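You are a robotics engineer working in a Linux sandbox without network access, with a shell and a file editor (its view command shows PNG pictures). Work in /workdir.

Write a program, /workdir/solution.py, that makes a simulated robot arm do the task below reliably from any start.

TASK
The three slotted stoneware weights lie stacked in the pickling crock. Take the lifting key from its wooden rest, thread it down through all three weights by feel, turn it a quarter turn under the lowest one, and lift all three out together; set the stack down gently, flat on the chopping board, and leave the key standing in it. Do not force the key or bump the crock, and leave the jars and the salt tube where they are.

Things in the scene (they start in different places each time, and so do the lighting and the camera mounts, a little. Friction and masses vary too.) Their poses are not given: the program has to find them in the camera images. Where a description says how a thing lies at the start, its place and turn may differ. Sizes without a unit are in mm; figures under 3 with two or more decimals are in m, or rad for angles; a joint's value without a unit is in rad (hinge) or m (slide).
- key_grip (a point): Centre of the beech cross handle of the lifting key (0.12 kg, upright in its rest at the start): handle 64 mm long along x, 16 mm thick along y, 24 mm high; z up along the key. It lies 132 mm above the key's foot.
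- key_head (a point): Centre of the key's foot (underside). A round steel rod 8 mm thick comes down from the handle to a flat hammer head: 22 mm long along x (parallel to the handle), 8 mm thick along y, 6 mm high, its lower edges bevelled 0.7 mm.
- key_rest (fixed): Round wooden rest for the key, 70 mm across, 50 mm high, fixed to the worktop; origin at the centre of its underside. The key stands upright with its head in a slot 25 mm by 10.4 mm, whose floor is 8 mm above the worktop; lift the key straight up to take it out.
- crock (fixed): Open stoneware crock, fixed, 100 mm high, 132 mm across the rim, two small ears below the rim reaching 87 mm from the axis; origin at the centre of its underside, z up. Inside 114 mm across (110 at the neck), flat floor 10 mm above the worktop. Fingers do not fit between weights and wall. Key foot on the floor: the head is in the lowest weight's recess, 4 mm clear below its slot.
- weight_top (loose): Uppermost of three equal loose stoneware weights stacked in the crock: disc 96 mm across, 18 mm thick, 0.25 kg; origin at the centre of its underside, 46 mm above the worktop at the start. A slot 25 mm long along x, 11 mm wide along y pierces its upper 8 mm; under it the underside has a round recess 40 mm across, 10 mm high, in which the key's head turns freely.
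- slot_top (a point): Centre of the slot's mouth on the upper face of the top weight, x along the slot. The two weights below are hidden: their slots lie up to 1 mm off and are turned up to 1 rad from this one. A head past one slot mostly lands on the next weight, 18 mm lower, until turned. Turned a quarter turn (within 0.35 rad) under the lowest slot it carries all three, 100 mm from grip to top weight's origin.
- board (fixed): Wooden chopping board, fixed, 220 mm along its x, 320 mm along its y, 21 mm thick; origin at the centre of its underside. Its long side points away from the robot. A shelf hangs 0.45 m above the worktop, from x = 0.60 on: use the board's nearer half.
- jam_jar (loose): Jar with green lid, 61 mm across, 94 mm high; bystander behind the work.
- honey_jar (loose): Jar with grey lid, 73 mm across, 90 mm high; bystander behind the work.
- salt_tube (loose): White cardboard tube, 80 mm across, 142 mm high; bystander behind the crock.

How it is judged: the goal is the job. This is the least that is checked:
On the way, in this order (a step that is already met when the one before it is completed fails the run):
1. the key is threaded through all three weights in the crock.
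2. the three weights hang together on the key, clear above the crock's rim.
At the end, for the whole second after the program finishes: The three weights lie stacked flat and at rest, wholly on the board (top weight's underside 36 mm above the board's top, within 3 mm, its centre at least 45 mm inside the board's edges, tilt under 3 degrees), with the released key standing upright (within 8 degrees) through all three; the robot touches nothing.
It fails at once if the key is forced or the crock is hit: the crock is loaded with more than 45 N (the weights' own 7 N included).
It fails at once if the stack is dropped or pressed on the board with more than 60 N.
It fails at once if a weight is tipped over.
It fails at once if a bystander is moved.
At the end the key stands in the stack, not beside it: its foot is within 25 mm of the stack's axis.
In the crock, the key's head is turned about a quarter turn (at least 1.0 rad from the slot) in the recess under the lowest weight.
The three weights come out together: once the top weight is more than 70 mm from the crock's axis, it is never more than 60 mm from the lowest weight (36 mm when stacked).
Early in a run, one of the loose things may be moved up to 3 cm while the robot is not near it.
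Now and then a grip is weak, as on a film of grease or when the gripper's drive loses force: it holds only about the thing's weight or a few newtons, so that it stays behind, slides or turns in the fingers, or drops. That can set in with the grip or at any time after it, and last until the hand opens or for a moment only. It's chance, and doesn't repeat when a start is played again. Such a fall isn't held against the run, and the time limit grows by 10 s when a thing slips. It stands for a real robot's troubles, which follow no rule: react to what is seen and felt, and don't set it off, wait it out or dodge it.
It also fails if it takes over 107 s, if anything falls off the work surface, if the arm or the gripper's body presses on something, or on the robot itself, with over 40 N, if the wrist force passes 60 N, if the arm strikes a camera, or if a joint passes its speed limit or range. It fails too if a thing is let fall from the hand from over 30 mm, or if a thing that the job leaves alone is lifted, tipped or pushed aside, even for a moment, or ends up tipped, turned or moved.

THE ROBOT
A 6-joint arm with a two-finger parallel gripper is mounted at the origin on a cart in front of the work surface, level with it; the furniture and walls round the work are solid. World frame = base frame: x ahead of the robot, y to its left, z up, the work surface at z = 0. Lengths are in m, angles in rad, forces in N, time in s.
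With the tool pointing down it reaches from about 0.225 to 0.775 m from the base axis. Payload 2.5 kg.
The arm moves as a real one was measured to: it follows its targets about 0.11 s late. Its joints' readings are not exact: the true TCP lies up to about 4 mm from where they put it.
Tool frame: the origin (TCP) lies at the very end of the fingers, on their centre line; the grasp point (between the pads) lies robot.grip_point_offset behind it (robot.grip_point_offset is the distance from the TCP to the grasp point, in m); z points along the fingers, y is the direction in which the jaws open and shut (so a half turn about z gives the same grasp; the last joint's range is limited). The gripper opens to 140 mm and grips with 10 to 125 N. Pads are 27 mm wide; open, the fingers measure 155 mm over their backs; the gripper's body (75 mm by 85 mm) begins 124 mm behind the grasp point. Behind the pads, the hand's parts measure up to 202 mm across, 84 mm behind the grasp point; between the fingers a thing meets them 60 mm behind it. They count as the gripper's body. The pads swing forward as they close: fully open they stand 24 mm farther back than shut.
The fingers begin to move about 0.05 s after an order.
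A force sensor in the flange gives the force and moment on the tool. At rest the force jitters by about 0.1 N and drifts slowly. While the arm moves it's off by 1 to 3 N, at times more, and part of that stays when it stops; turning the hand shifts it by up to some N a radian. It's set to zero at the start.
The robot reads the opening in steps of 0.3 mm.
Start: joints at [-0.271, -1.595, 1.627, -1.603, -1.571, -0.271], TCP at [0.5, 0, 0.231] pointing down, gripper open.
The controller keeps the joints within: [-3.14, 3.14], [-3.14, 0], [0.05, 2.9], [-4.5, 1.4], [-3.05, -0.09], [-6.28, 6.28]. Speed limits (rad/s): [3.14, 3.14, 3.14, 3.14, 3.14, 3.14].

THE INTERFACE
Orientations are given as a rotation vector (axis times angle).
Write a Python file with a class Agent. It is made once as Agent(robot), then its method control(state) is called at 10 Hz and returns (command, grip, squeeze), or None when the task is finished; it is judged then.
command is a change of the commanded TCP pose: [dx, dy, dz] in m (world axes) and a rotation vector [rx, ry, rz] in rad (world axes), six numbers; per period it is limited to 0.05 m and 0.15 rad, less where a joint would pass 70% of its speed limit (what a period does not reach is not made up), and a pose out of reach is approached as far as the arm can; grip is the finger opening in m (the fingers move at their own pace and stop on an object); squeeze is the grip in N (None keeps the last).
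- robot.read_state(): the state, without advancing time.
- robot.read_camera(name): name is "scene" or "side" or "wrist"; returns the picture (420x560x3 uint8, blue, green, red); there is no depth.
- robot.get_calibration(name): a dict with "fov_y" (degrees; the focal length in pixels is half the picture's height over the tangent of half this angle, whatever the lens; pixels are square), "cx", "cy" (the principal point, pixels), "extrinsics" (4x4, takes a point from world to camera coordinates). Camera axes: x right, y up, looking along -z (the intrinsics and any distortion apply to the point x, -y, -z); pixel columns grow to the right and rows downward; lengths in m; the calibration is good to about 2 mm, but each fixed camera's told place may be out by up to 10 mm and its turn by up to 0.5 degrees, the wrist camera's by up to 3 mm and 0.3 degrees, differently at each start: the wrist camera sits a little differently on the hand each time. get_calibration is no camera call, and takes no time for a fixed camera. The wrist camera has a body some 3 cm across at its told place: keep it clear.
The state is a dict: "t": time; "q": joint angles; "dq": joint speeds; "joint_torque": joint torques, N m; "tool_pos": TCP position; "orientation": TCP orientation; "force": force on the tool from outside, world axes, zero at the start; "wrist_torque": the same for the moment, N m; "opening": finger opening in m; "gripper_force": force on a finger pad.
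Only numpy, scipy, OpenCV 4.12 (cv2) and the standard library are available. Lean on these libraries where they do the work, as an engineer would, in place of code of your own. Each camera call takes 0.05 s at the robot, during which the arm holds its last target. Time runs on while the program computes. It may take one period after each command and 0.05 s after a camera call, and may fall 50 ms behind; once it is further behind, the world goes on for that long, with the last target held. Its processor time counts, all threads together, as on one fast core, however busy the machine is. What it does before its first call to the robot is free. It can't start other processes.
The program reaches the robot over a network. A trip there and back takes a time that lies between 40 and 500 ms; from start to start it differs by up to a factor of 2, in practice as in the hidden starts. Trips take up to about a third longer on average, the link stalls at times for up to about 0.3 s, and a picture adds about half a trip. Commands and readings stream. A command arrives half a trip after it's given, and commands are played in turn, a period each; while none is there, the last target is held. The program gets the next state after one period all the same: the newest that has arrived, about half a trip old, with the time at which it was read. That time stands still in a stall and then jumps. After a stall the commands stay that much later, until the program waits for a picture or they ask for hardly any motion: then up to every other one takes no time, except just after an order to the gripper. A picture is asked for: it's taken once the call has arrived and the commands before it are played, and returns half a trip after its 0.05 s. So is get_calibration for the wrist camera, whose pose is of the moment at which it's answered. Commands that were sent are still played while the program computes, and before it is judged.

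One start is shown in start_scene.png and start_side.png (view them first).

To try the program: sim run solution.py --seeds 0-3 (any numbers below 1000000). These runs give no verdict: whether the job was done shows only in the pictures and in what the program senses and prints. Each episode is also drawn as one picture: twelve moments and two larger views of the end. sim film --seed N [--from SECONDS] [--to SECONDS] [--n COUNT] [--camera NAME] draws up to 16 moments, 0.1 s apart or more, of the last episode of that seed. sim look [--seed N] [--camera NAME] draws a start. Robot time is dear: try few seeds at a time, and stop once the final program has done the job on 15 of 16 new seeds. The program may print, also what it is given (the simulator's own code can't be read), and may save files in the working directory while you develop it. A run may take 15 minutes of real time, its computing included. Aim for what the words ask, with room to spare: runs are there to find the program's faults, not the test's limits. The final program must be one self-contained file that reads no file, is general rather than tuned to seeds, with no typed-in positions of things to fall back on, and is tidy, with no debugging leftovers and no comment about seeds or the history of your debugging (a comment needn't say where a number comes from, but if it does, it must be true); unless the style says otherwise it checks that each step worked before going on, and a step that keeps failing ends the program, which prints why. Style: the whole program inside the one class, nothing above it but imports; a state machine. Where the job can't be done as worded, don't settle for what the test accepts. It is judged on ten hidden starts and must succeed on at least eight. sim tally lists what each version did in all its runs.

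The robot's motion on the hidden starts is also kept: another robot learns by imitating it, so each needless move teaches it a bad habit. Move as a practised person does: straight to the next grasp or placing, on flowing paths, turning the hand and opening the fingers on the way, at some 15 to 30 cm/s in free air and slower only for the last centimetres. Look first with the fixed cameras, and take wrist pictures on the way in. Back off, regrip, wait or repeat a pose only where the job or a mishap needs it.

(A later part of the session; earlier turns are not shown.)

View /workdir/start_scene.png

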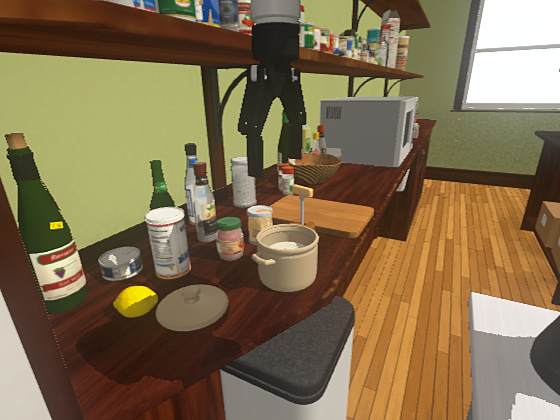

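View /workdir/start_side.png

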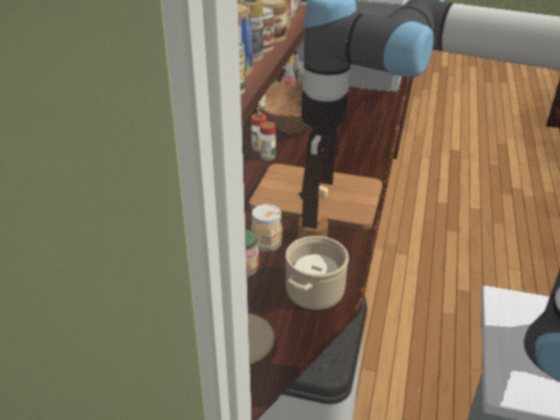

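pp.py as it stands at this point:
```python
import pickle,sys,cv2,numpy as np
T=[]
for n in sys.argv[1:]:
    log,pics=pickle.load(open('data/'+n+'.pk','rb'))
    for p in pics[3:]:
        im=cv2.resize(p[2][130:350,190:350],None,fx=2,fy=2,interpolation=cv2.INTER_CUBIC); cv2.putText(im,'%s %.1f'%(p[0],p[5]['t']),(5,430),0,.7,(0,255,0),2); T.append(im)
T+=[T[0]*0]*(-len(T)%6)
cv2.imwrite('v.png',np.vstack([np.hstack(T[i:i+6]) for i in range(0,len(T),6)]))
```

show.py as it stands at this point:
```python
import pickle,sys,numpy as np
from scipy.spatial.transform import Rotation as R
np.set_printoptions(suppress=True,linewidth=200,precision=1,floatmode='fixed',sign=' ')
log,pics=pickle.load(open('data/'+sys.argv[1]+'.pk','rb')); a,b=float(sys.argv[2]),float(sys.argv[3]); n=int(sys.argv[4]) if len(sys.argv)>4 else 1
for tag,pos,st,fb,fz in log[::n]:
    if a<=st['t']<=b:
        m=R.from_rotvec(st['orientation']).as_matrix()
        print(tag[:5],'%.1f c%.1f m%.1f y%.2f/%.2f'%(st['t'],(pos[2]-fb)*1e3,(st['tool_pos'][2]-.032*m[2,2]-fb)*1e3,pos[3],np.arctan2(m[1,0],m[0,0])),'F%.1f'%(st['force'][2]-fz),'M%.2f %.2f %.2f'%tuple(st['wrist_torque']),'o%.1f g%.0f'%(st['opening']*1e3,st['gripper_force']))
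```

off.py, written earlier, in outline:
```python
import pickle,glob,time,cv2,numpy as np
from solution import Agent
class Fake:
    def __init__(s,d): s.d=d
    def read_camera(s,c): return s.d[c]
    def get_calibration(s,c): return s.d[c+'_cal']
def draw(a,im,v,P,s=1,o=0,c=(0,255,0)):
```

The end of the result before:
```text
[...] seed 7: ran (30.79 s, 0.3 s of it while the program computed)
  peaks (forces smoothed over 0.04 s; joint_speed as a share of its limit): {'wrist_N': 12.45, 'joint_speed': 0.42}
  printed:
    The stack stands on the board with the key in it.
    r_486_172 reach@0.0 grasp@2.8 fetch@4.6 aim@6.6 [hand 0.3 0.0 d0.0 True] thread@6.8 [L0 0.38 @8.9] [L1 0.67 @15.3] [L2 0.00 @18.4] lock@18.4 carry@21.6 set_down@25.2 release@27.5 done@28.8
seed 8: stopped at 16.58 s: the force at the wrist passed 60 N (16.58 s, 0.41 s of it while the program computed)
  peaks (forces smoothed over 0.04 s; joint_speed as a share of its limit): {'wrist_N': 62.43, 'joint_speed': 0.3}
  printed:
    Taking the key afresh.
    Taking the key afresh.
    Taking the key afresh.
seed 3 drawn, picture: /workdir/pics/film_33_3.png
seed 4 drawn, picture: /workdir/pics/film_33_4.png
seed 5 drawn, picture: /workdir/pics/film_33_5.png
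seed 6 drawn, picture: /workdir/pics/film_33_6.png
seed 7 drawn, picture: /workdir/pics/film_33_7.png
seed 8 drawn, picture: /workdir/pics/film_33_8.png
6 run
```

```bash
cd /workdir; python3 pp.py r_566_150 r_452_195 r_478_201; python3 show.py r_452_195 4 11
```

View /workdir/v.png

View /workdir/pics/film_33_8.png

```text
grasp 4.1 c9.3 m54.8 y-0.13/-0.17 F1.3 M-0.02 -0.00 0.03 o45.1 g0
grasp 4.2 c8.0 m41.8 y-0.13/-0.16 F0.2 M0.00 -0.03 0.02 o45.1 g0
grasp 4.3 c8.0 m29.1 y-0.13/-0.15 F1.5 M-0.02 0.04 -0.02 o45.1 g0
grasp 4.4 c8.0 m16.6 y-0.13/-0.14 F-0.5 M0.00 0.00 0.01 o45.1 g0
grasp 4.5 c8.0 m10.2 y-0.13/-0.13 F-0.9 M-0.02 0.01 0.02 o45.1 g0
grasp 4.6 c8.0 m8.3 y-0.13/-0.13 F0.1 M-0.03 0.01 0.02 o45.1 g0
grasp 4.7 c8.0 m8.0 y-0.13/-0.13 F0.6 M-0.04 0.00 0.02 o32.9 g0
fetch 4.8 c8.9 m8.2 y-0.13/-0.13 F2.1 M-0.03 -0.08 0.01 o14.9 g49
fetch 4.9 c14.0 m8.2 y-0.13/-0.13 F2.5 M-0.05 -0.02 0.01 o14.9 g49
fetch 5.0 c24.8 m8.2 y-0.13/-0.13 F2.2 M-0.05 -0.03 0.01 o14.9 g49
fetch 5.1 c40.7 m8.2 y-0.13/-0.13 F-0.7 M-0.03 0.04 0.01 o14.9 g49
fetch 5.2 c59.2 m9.9 y-0.13/-0.13 F-1.9 M-0.00 0.00 0.02 o14.9 g49
fetch 5.3 c77.6 m15.0 y-0.13/-0.13 F-2.8 M0.01 0.01 -0.01 o14.9 g49
fetch 5.3 c92.9 m23.5 y-0.13/-0.13 F-2.6 M0.01 0.03 -0.03 o14.9 g49
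fetch 5.5 c103.0 m42.4 y-0.14/-0.13 F-1.1 M-0.01 -0.01 0.01 o14.9 g49
fetch 5.6 c107.4 m60.4 y-0.16/-0.13 F-0.1 M-0.03 -0.00 0.03 o14.9 g49
fetch 5.7 c108.0 m76.7 y-0.20/-0.13 F0.2 M0.01 -0.01 0.01 o14.9 g49
fetch 5.8 c108.0 m91.6 y-0.25/-0.13 F0.3 M-0.06 0.03 -0.03 o14.9 g49
fetch 5.9 c108.0 m101.0 y-0.31/-0.14 F-1.2 M-0.14 0.02 0.02 o14.9 g49
fetch 6.0 c108.0 m106.4 y-0.36/-0.17 F-0.5 M-0.13 0.03 -0.00 o14.9 g49
fetch 6.1 c108.0 m107.7 y-0.40/-0.21 F0.9 M-0.15 0.05 0.03 o14.9 g49
fetch 6.2 c106.9 m107.9 y-0.44/-0.26 F-1.8 M-0.06 -0.01 0.03 o14.9 g49
fetch 6.3 c100.3 m107.9 y-0.45/-0.30 F0.6 M-0.03 -0.02 0.05 o14.9 g49
fetch 6.4 c89.7 m107.9 y-0.45/-0.36 F-1.1 M0.05 -0.02 0.03 o14.9 g49
fetch 6.5 c80.9 m107.7 y-0.45/-0.40 F-1.6 M0.09 -0.05 0.02 o14.9 g49
fetch 6.6 c78.0 m105.5 y-0.45/-0.43 F-0.7 M0.12 -0.07 0.04 o14.9 g49
fetch 6.7 c78.0 m98.7 y-0.45/-0.45 F-0.6 M0.09 -0.05 0.04 o14.9 g49
aim 6.8 c78.0 m90.0 y-0.45/-0.45 F-1.9 M0.03 -0.04 0.03 o14.9 g49
aim 6.9 c78.0 m81.6 y-0.45/-0.45 F-1.2 M-0.02 0.01 0.03 o14.9 g49
regri 7.0 c103.1 m103.7 y-0.45/-0.45 F-0.9 M-0.03 -0.02 0.03 o14.9 g49
regri 7.6 c103.1 m103.0 y-0.45/-0.45 F-0.7 M-0.02 0.01 0.03 o14.9 g49
regri 7.7 c102.5 m102.9 y-0.45/-0.45 F-0.6 M-0.03 0.01 0.03 o14.9 g49
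regri 8.3 c99.9 m102.9 y-0.45/-0.45 F-0.4 M-0.04 0.01 0.03 o14.9 g49
regri 8.4 c94.5 m102.9 y-0.45/-0.45 F-0.7 M-0.02 0.02 0.04 o14.9 g49
regri 8.5 c87.1 m102.7 y-0.45/-0.45 F-0.1 M-0.03 0.01 0.03 o14.9 g49
regri 8.6 c79.2 m101.7 y-0.45/-0.45 F0.0 M-0.03 0.01 0.03 o14.9 g49
regri 8.7 c72.4 m98.5 y-0.45/-0.45 F0.4 M-0.02 -0.01 0.02 o14.9 g49
regri 8.8 c67.9 m92.9 y-0.45/-0.45 F-0.4 M-0.03 0.00 0.03 o14.9 g49
regri 8.9 c66.1 m85.7 y-0.45/-0.45 F-0.3 M-0.08 -0.08 0.05 o14.9 g49
regri 9.0 c66.0 m79.4 y-0.45/-0.45 F-1.0 M-0.06 -0.14 0.02 o14.9 g49
regri 9.1 c66.0 m71.9 y-0.45/-0.45 F-1.2 M-0.03 -0.01 0.04 o14.9 g49
regri 9.2 c70.0 m70.0 y-0.45/-0.45 F37.4 M1.08 2.19 0.05 o14.9 g53
regri 9.3 c70.0 m69.5 y-0.45/-0.45 F44.9 M0.87 2.09 0.06 o14.9 g55
regri 9.4 c70.0 m69.4 y-0.45/-0.45 F45.3 M0.69 2.26 0.07 o14.9 g55
regri 9.5 c70.0 m68.3 y-0.45/-0.45 F-1.7 M-0.00 0.05 0.05 o26.8 g0
regri 9.6 c70.0 m69.6 y-0.45/-0.45 F0.6 M-0.03 -0.03 0.05 o29.8 g0
searc 9.7 c78.6 m76.5 y-0.45/-0.45 F0.3 M-0.03 -0.02 0.05 o29.8 g0
searc 10.3 c89.0 m76.5 y-0.45/-0.45 F0.1 M-0.03 -0.03 0.05 o29.8 g0
searc 10.4 c107.6 m76.5 y-0.45/-0.45 F0.4 M-0.02 -0.03 0.05 o29.8 g0
searc 10.6 c128.4 m77.4 y-0.45/-0.45 F-0.0 M-0.03 -0.03 0.04 o48.1 g0
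searc 10.7 c144.3 m82.8 y-0.45/-0.45 F-0.7 M-0.04 -0.01 0.04 o69.5 g0
searc 10.8 c151.0 m95.8 y-0.45/-0.45 F-1.0 M-0.03 0.00 0.04 o69.8 g0
searc 10.8 c151.6 m110.5 y-0.45/-0.45 F-1.1 M0.14 -0.03 0.04 o69.8 g0
searc 10.9 c151.6 m130.3 y-0.45/-0.45 F0.3 M-0.02 -0.03 0.03 o69.8 g0
```

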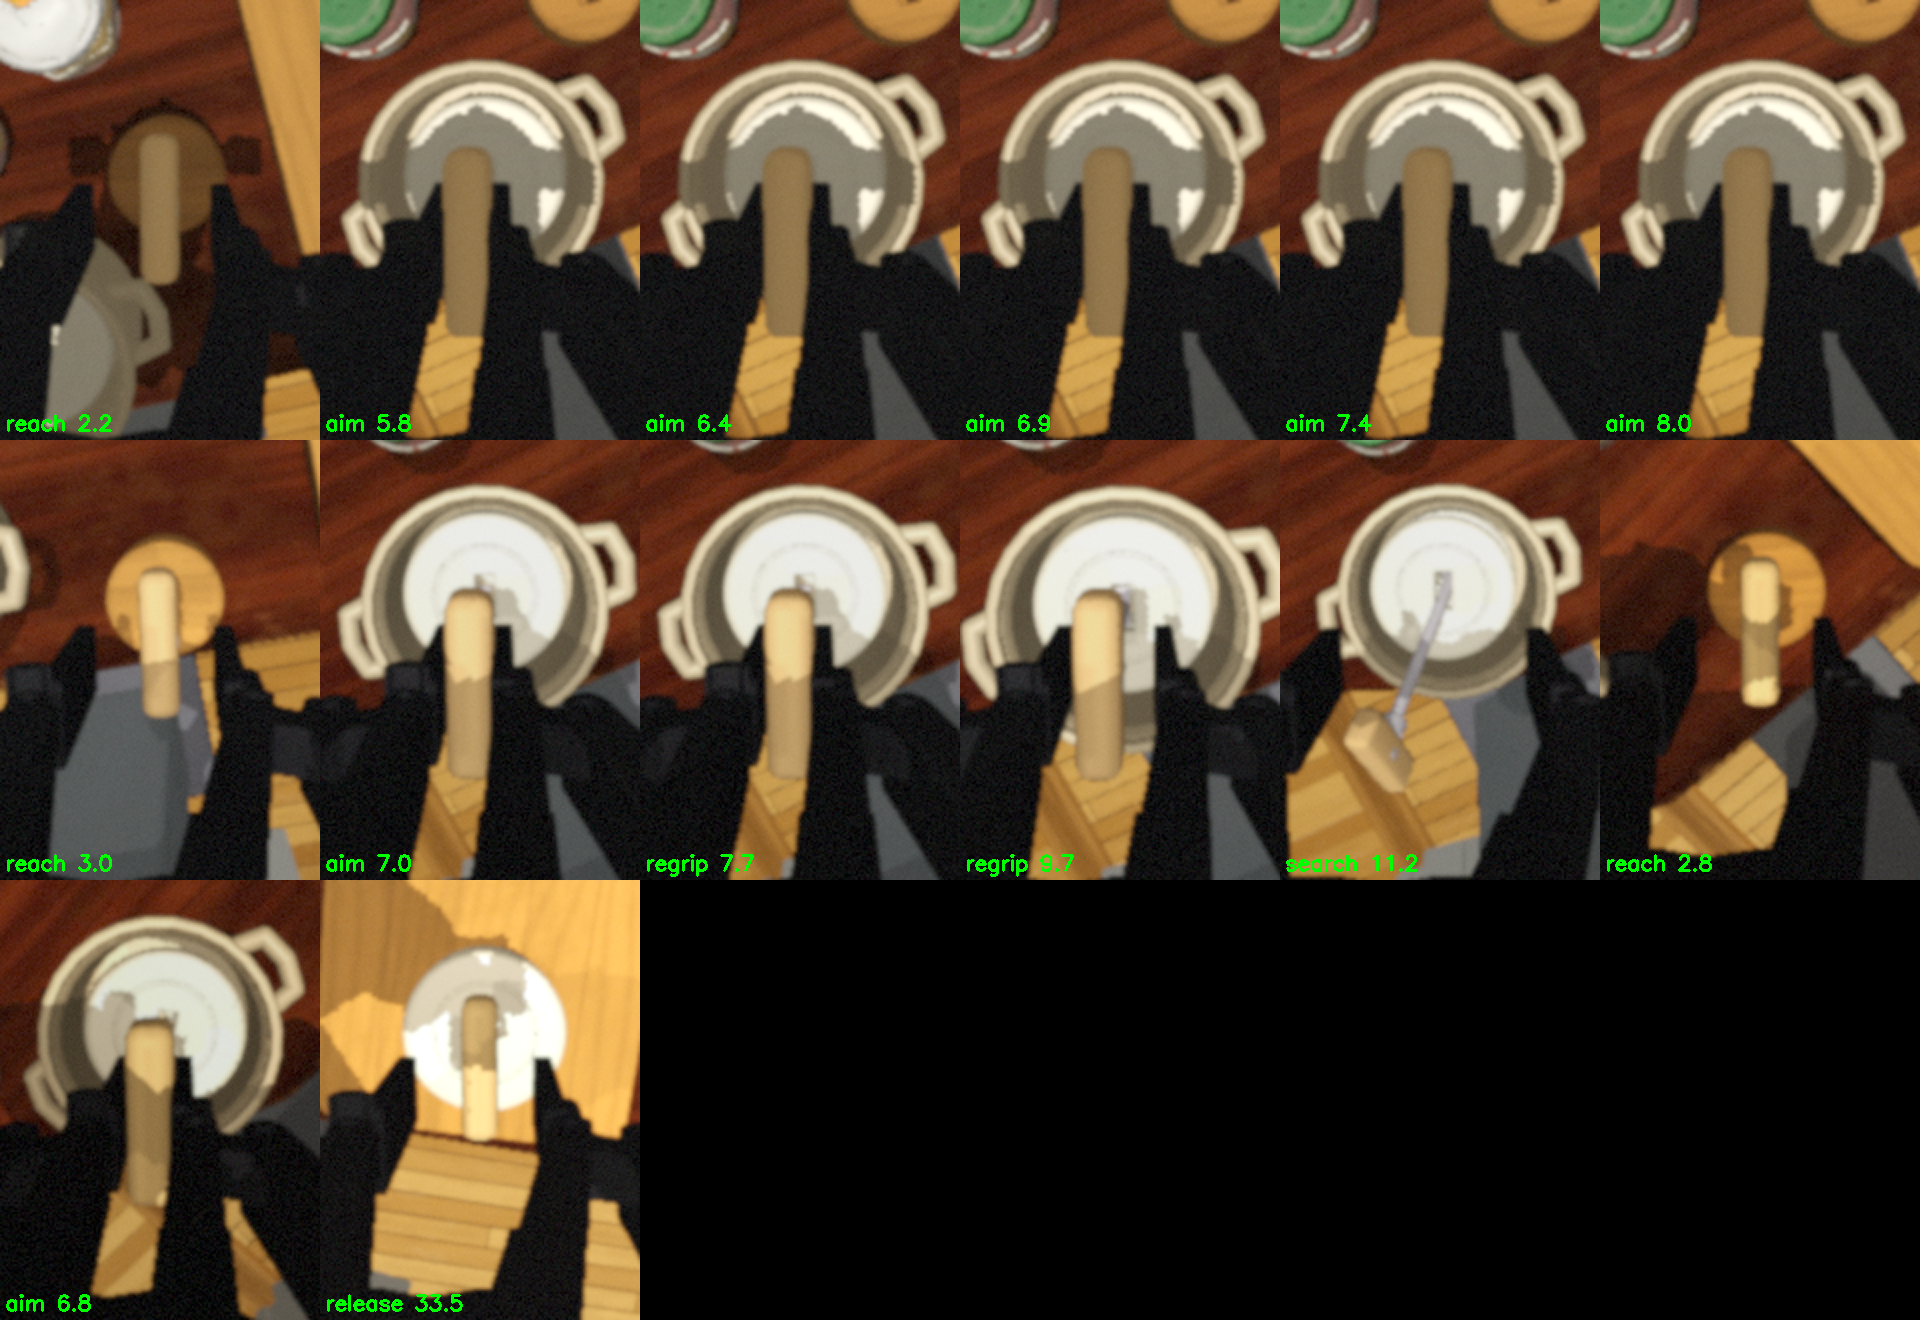

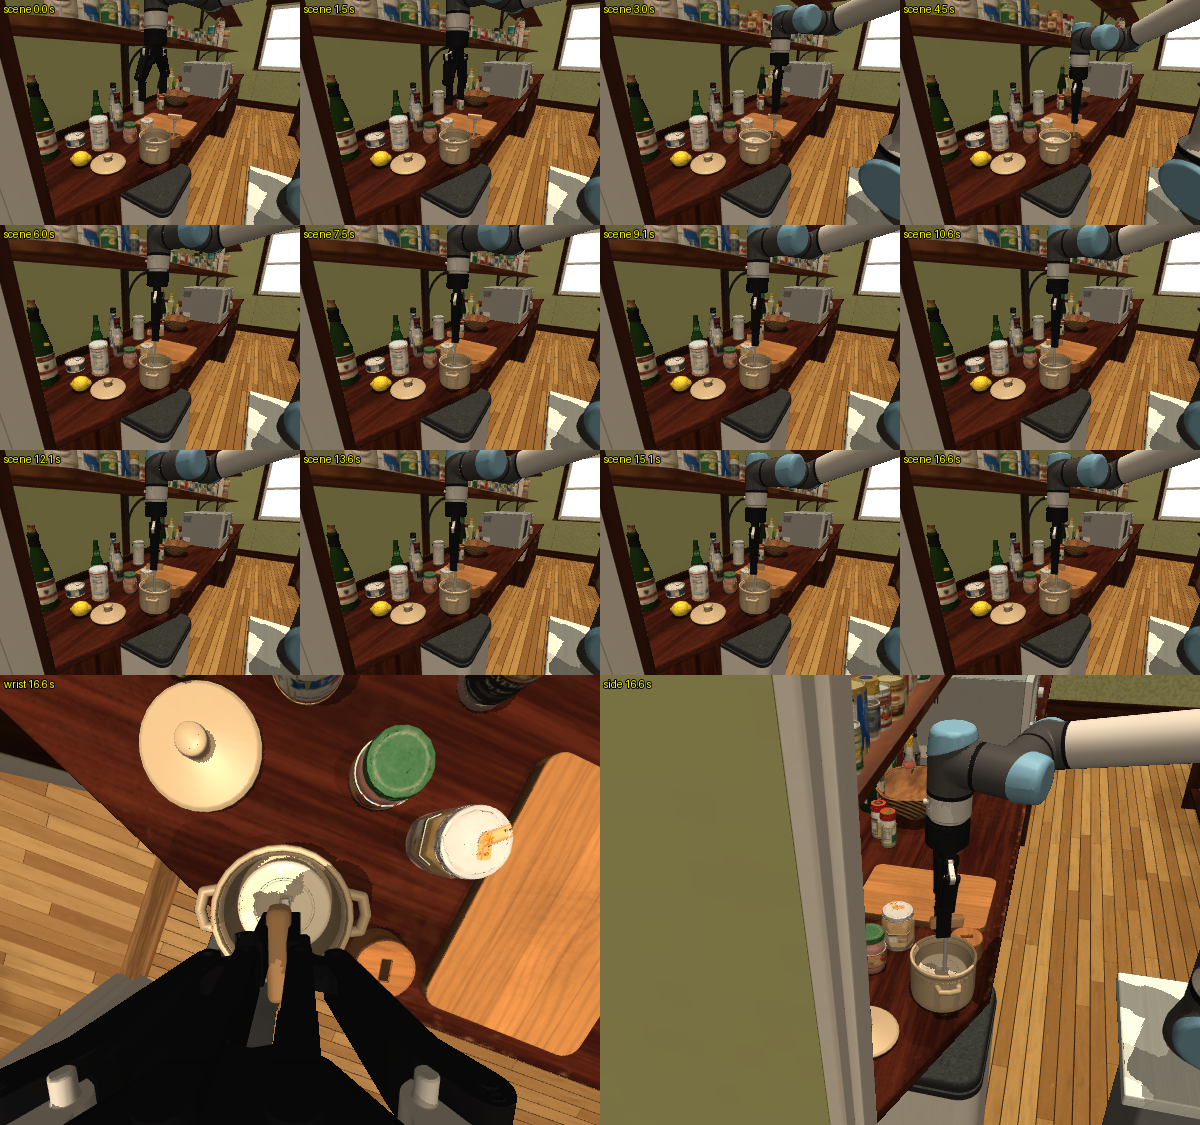

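```bash
cd /workdir; cat > off3.py <<'E'
from off import *
def runs():
    for f in sorted(glob.glob('data/r_*.pk')):
        log,pics=pickle.load(open(f,'rb')); d={'st':log[0][2]}
        for p in pics[:3]: d[p[1]]=p[2]; d[p[1]+'_cal']=p[3]
        a,r=start(d)
        for p in pics[3:]:
            d['wrist'],d['wrist_cal']=p[2:4]; v=a.take_view('wrist')
            a.pose=p[4] if len(p[4])==5 else np.array([*p[4],0])+[0,0,.032,0,0]
            yield f[5:-3],p,a,v
if __name__=='__main__':
  T=[]
  for n,p,a,v in runs():
    if p[0]=='aim' and (n!='r_566_150' or p[5]['t']<6):
        pts=a.place(np.array([[x,0,.012] for x in np.arange(.04,-.06,-.005)]),a.pose[:3],a.pose[3]); px=a.project(v,pts)[None]
        c=a.sample(v.colour,px)[0]
        print(n,(c[:,0]/c[:,2]*100).astype(int),'\n         ',(c[:,1]/c[:,2]*100).astype(int))
        o=[]
        for r in (.047,.0478,.0485):
            s,q=a.fit_outline(v,v.pale,.03,(9,4,2),a.pose[:2],lambda p:a.ring(r,.063)+[*p,0]); o+=[np.round((s-a.pose[:2])*1e3,1),round(q,2)]
        print('    ',*o)
        sl=np.s_[140:330,210:340]
        im=cv2.resize(p[2][sl],None,fx=3,fy=3,interpolation=cv2.INTER_CUBIC); draw(a,im,v,a.ring(.0478,.063)+[*s,0],3,np.array([210,140]))
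        T.append(np.vstack([im,cv2.resize(cv2.applyColorMap(np.uint8(v.pale[sl]*230),cv2.COLORMAP_TURBO),None,fx=3,fy=3)]))
  cv2.imwrite('v.png',np.hstack(T[-6:]))
E
python3 off3.py
```

View /workdir/v.png

```text
r_443_194 [82 63 52 51 52 51 50 50 50 50 50 49 49 49 32 25 35 37 36 38] 
          [94 85 79 80 80 79 79 79 79 79 79 79 78 78 54 43 73 73 74 74]
     [ 1.5 -0.9] 0.7 [ 1.4 -1. ] 0.72 [ 1.2 -0.3] 0.61
r_446_187 [87 66 49 49 49 48 52 55 55 56 55 56 56 55 42 40 37 37 37 35] 
          [96 86 79 79 79 79 82 84 84 84 84 84 84 84 78 77 75 75 75 74]
     [-1.1 -0.9] 0.82 [-1.  -0.2] 0.75 [-1.   0.7] 0.61
r_452_195 [96 71 58 64 64 64 62 54 54 54 54 53 54 54 41 39 33 30 34 30] 
          [100  88  85  90  90  90  88  82  81  82  81  81  81  82  77  77  72  71  73  70]
     [ 1.6 -0. ] 0.64 [ 0.8 -0.2] 0.77 [0.1 0.2] 0.62
r_478_201 [92 75 52 54 53 51 47 47 46 46 47 48 48 47 33 32 32 39 42 38] 
          [101  91  83  84  84  82  79  79  79  79  80  80  80  80  70  71  71  77  78  75]
     [-0.5 -0.2] 0.73 [-0.7  0.4] 0.73 [-1.5  1.1] 0.55
r_486_172 [85 61 48 48 48 48 47 46 47 47 46 46 47 48 75 55 34 33 33 64] 
          [95 83 78 79 78 77 76 77 77 77 76 76 77 79 88 77 72 68 66 74]
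     [1.7 1.1] 0.6 [1.4 0.4] 0.74 [ 1. -0.] 0.61
r_532_240 [ 90  71  60  57  55  55  55  55  54  54  56  61  61  62  85 102 101 102 102 101] 
          [ 97  87  83  81  80  80  80  80  79  79  80  84  84  84  94 104 104 103 104 104]
     [ 1.  -1.6] 0.63 [ 0.2 -1.3] 0.81 [-0.5 -1.4] 0.69
r_545_149 [82 51 52 54 54 54 53 46 46 46 46 45 45 45 90 94 96 93 90 89] 
          [93 80 83 85 84 84 84 79 78 79 78 78 78 78 94 97 98 92 91 87]
     [ 0.3 -0.6] 0.65 [-0.2 -0.1] 0.81 [-1.1 -0.5] 0.67
r_566_150 [82 79 51 51 52 51 52 51 51 51 51 51 52 50 39 37 39 37 37 31] 
          [95 94 80 80 81 80 81 81 80 81 81 80 80 80 78 77 78 77 76 69]
     [ 7.1 -4.3] 0.53 [ 6.3 -4. ] 0.54 [ 5.5 -3.6] 0.47
```

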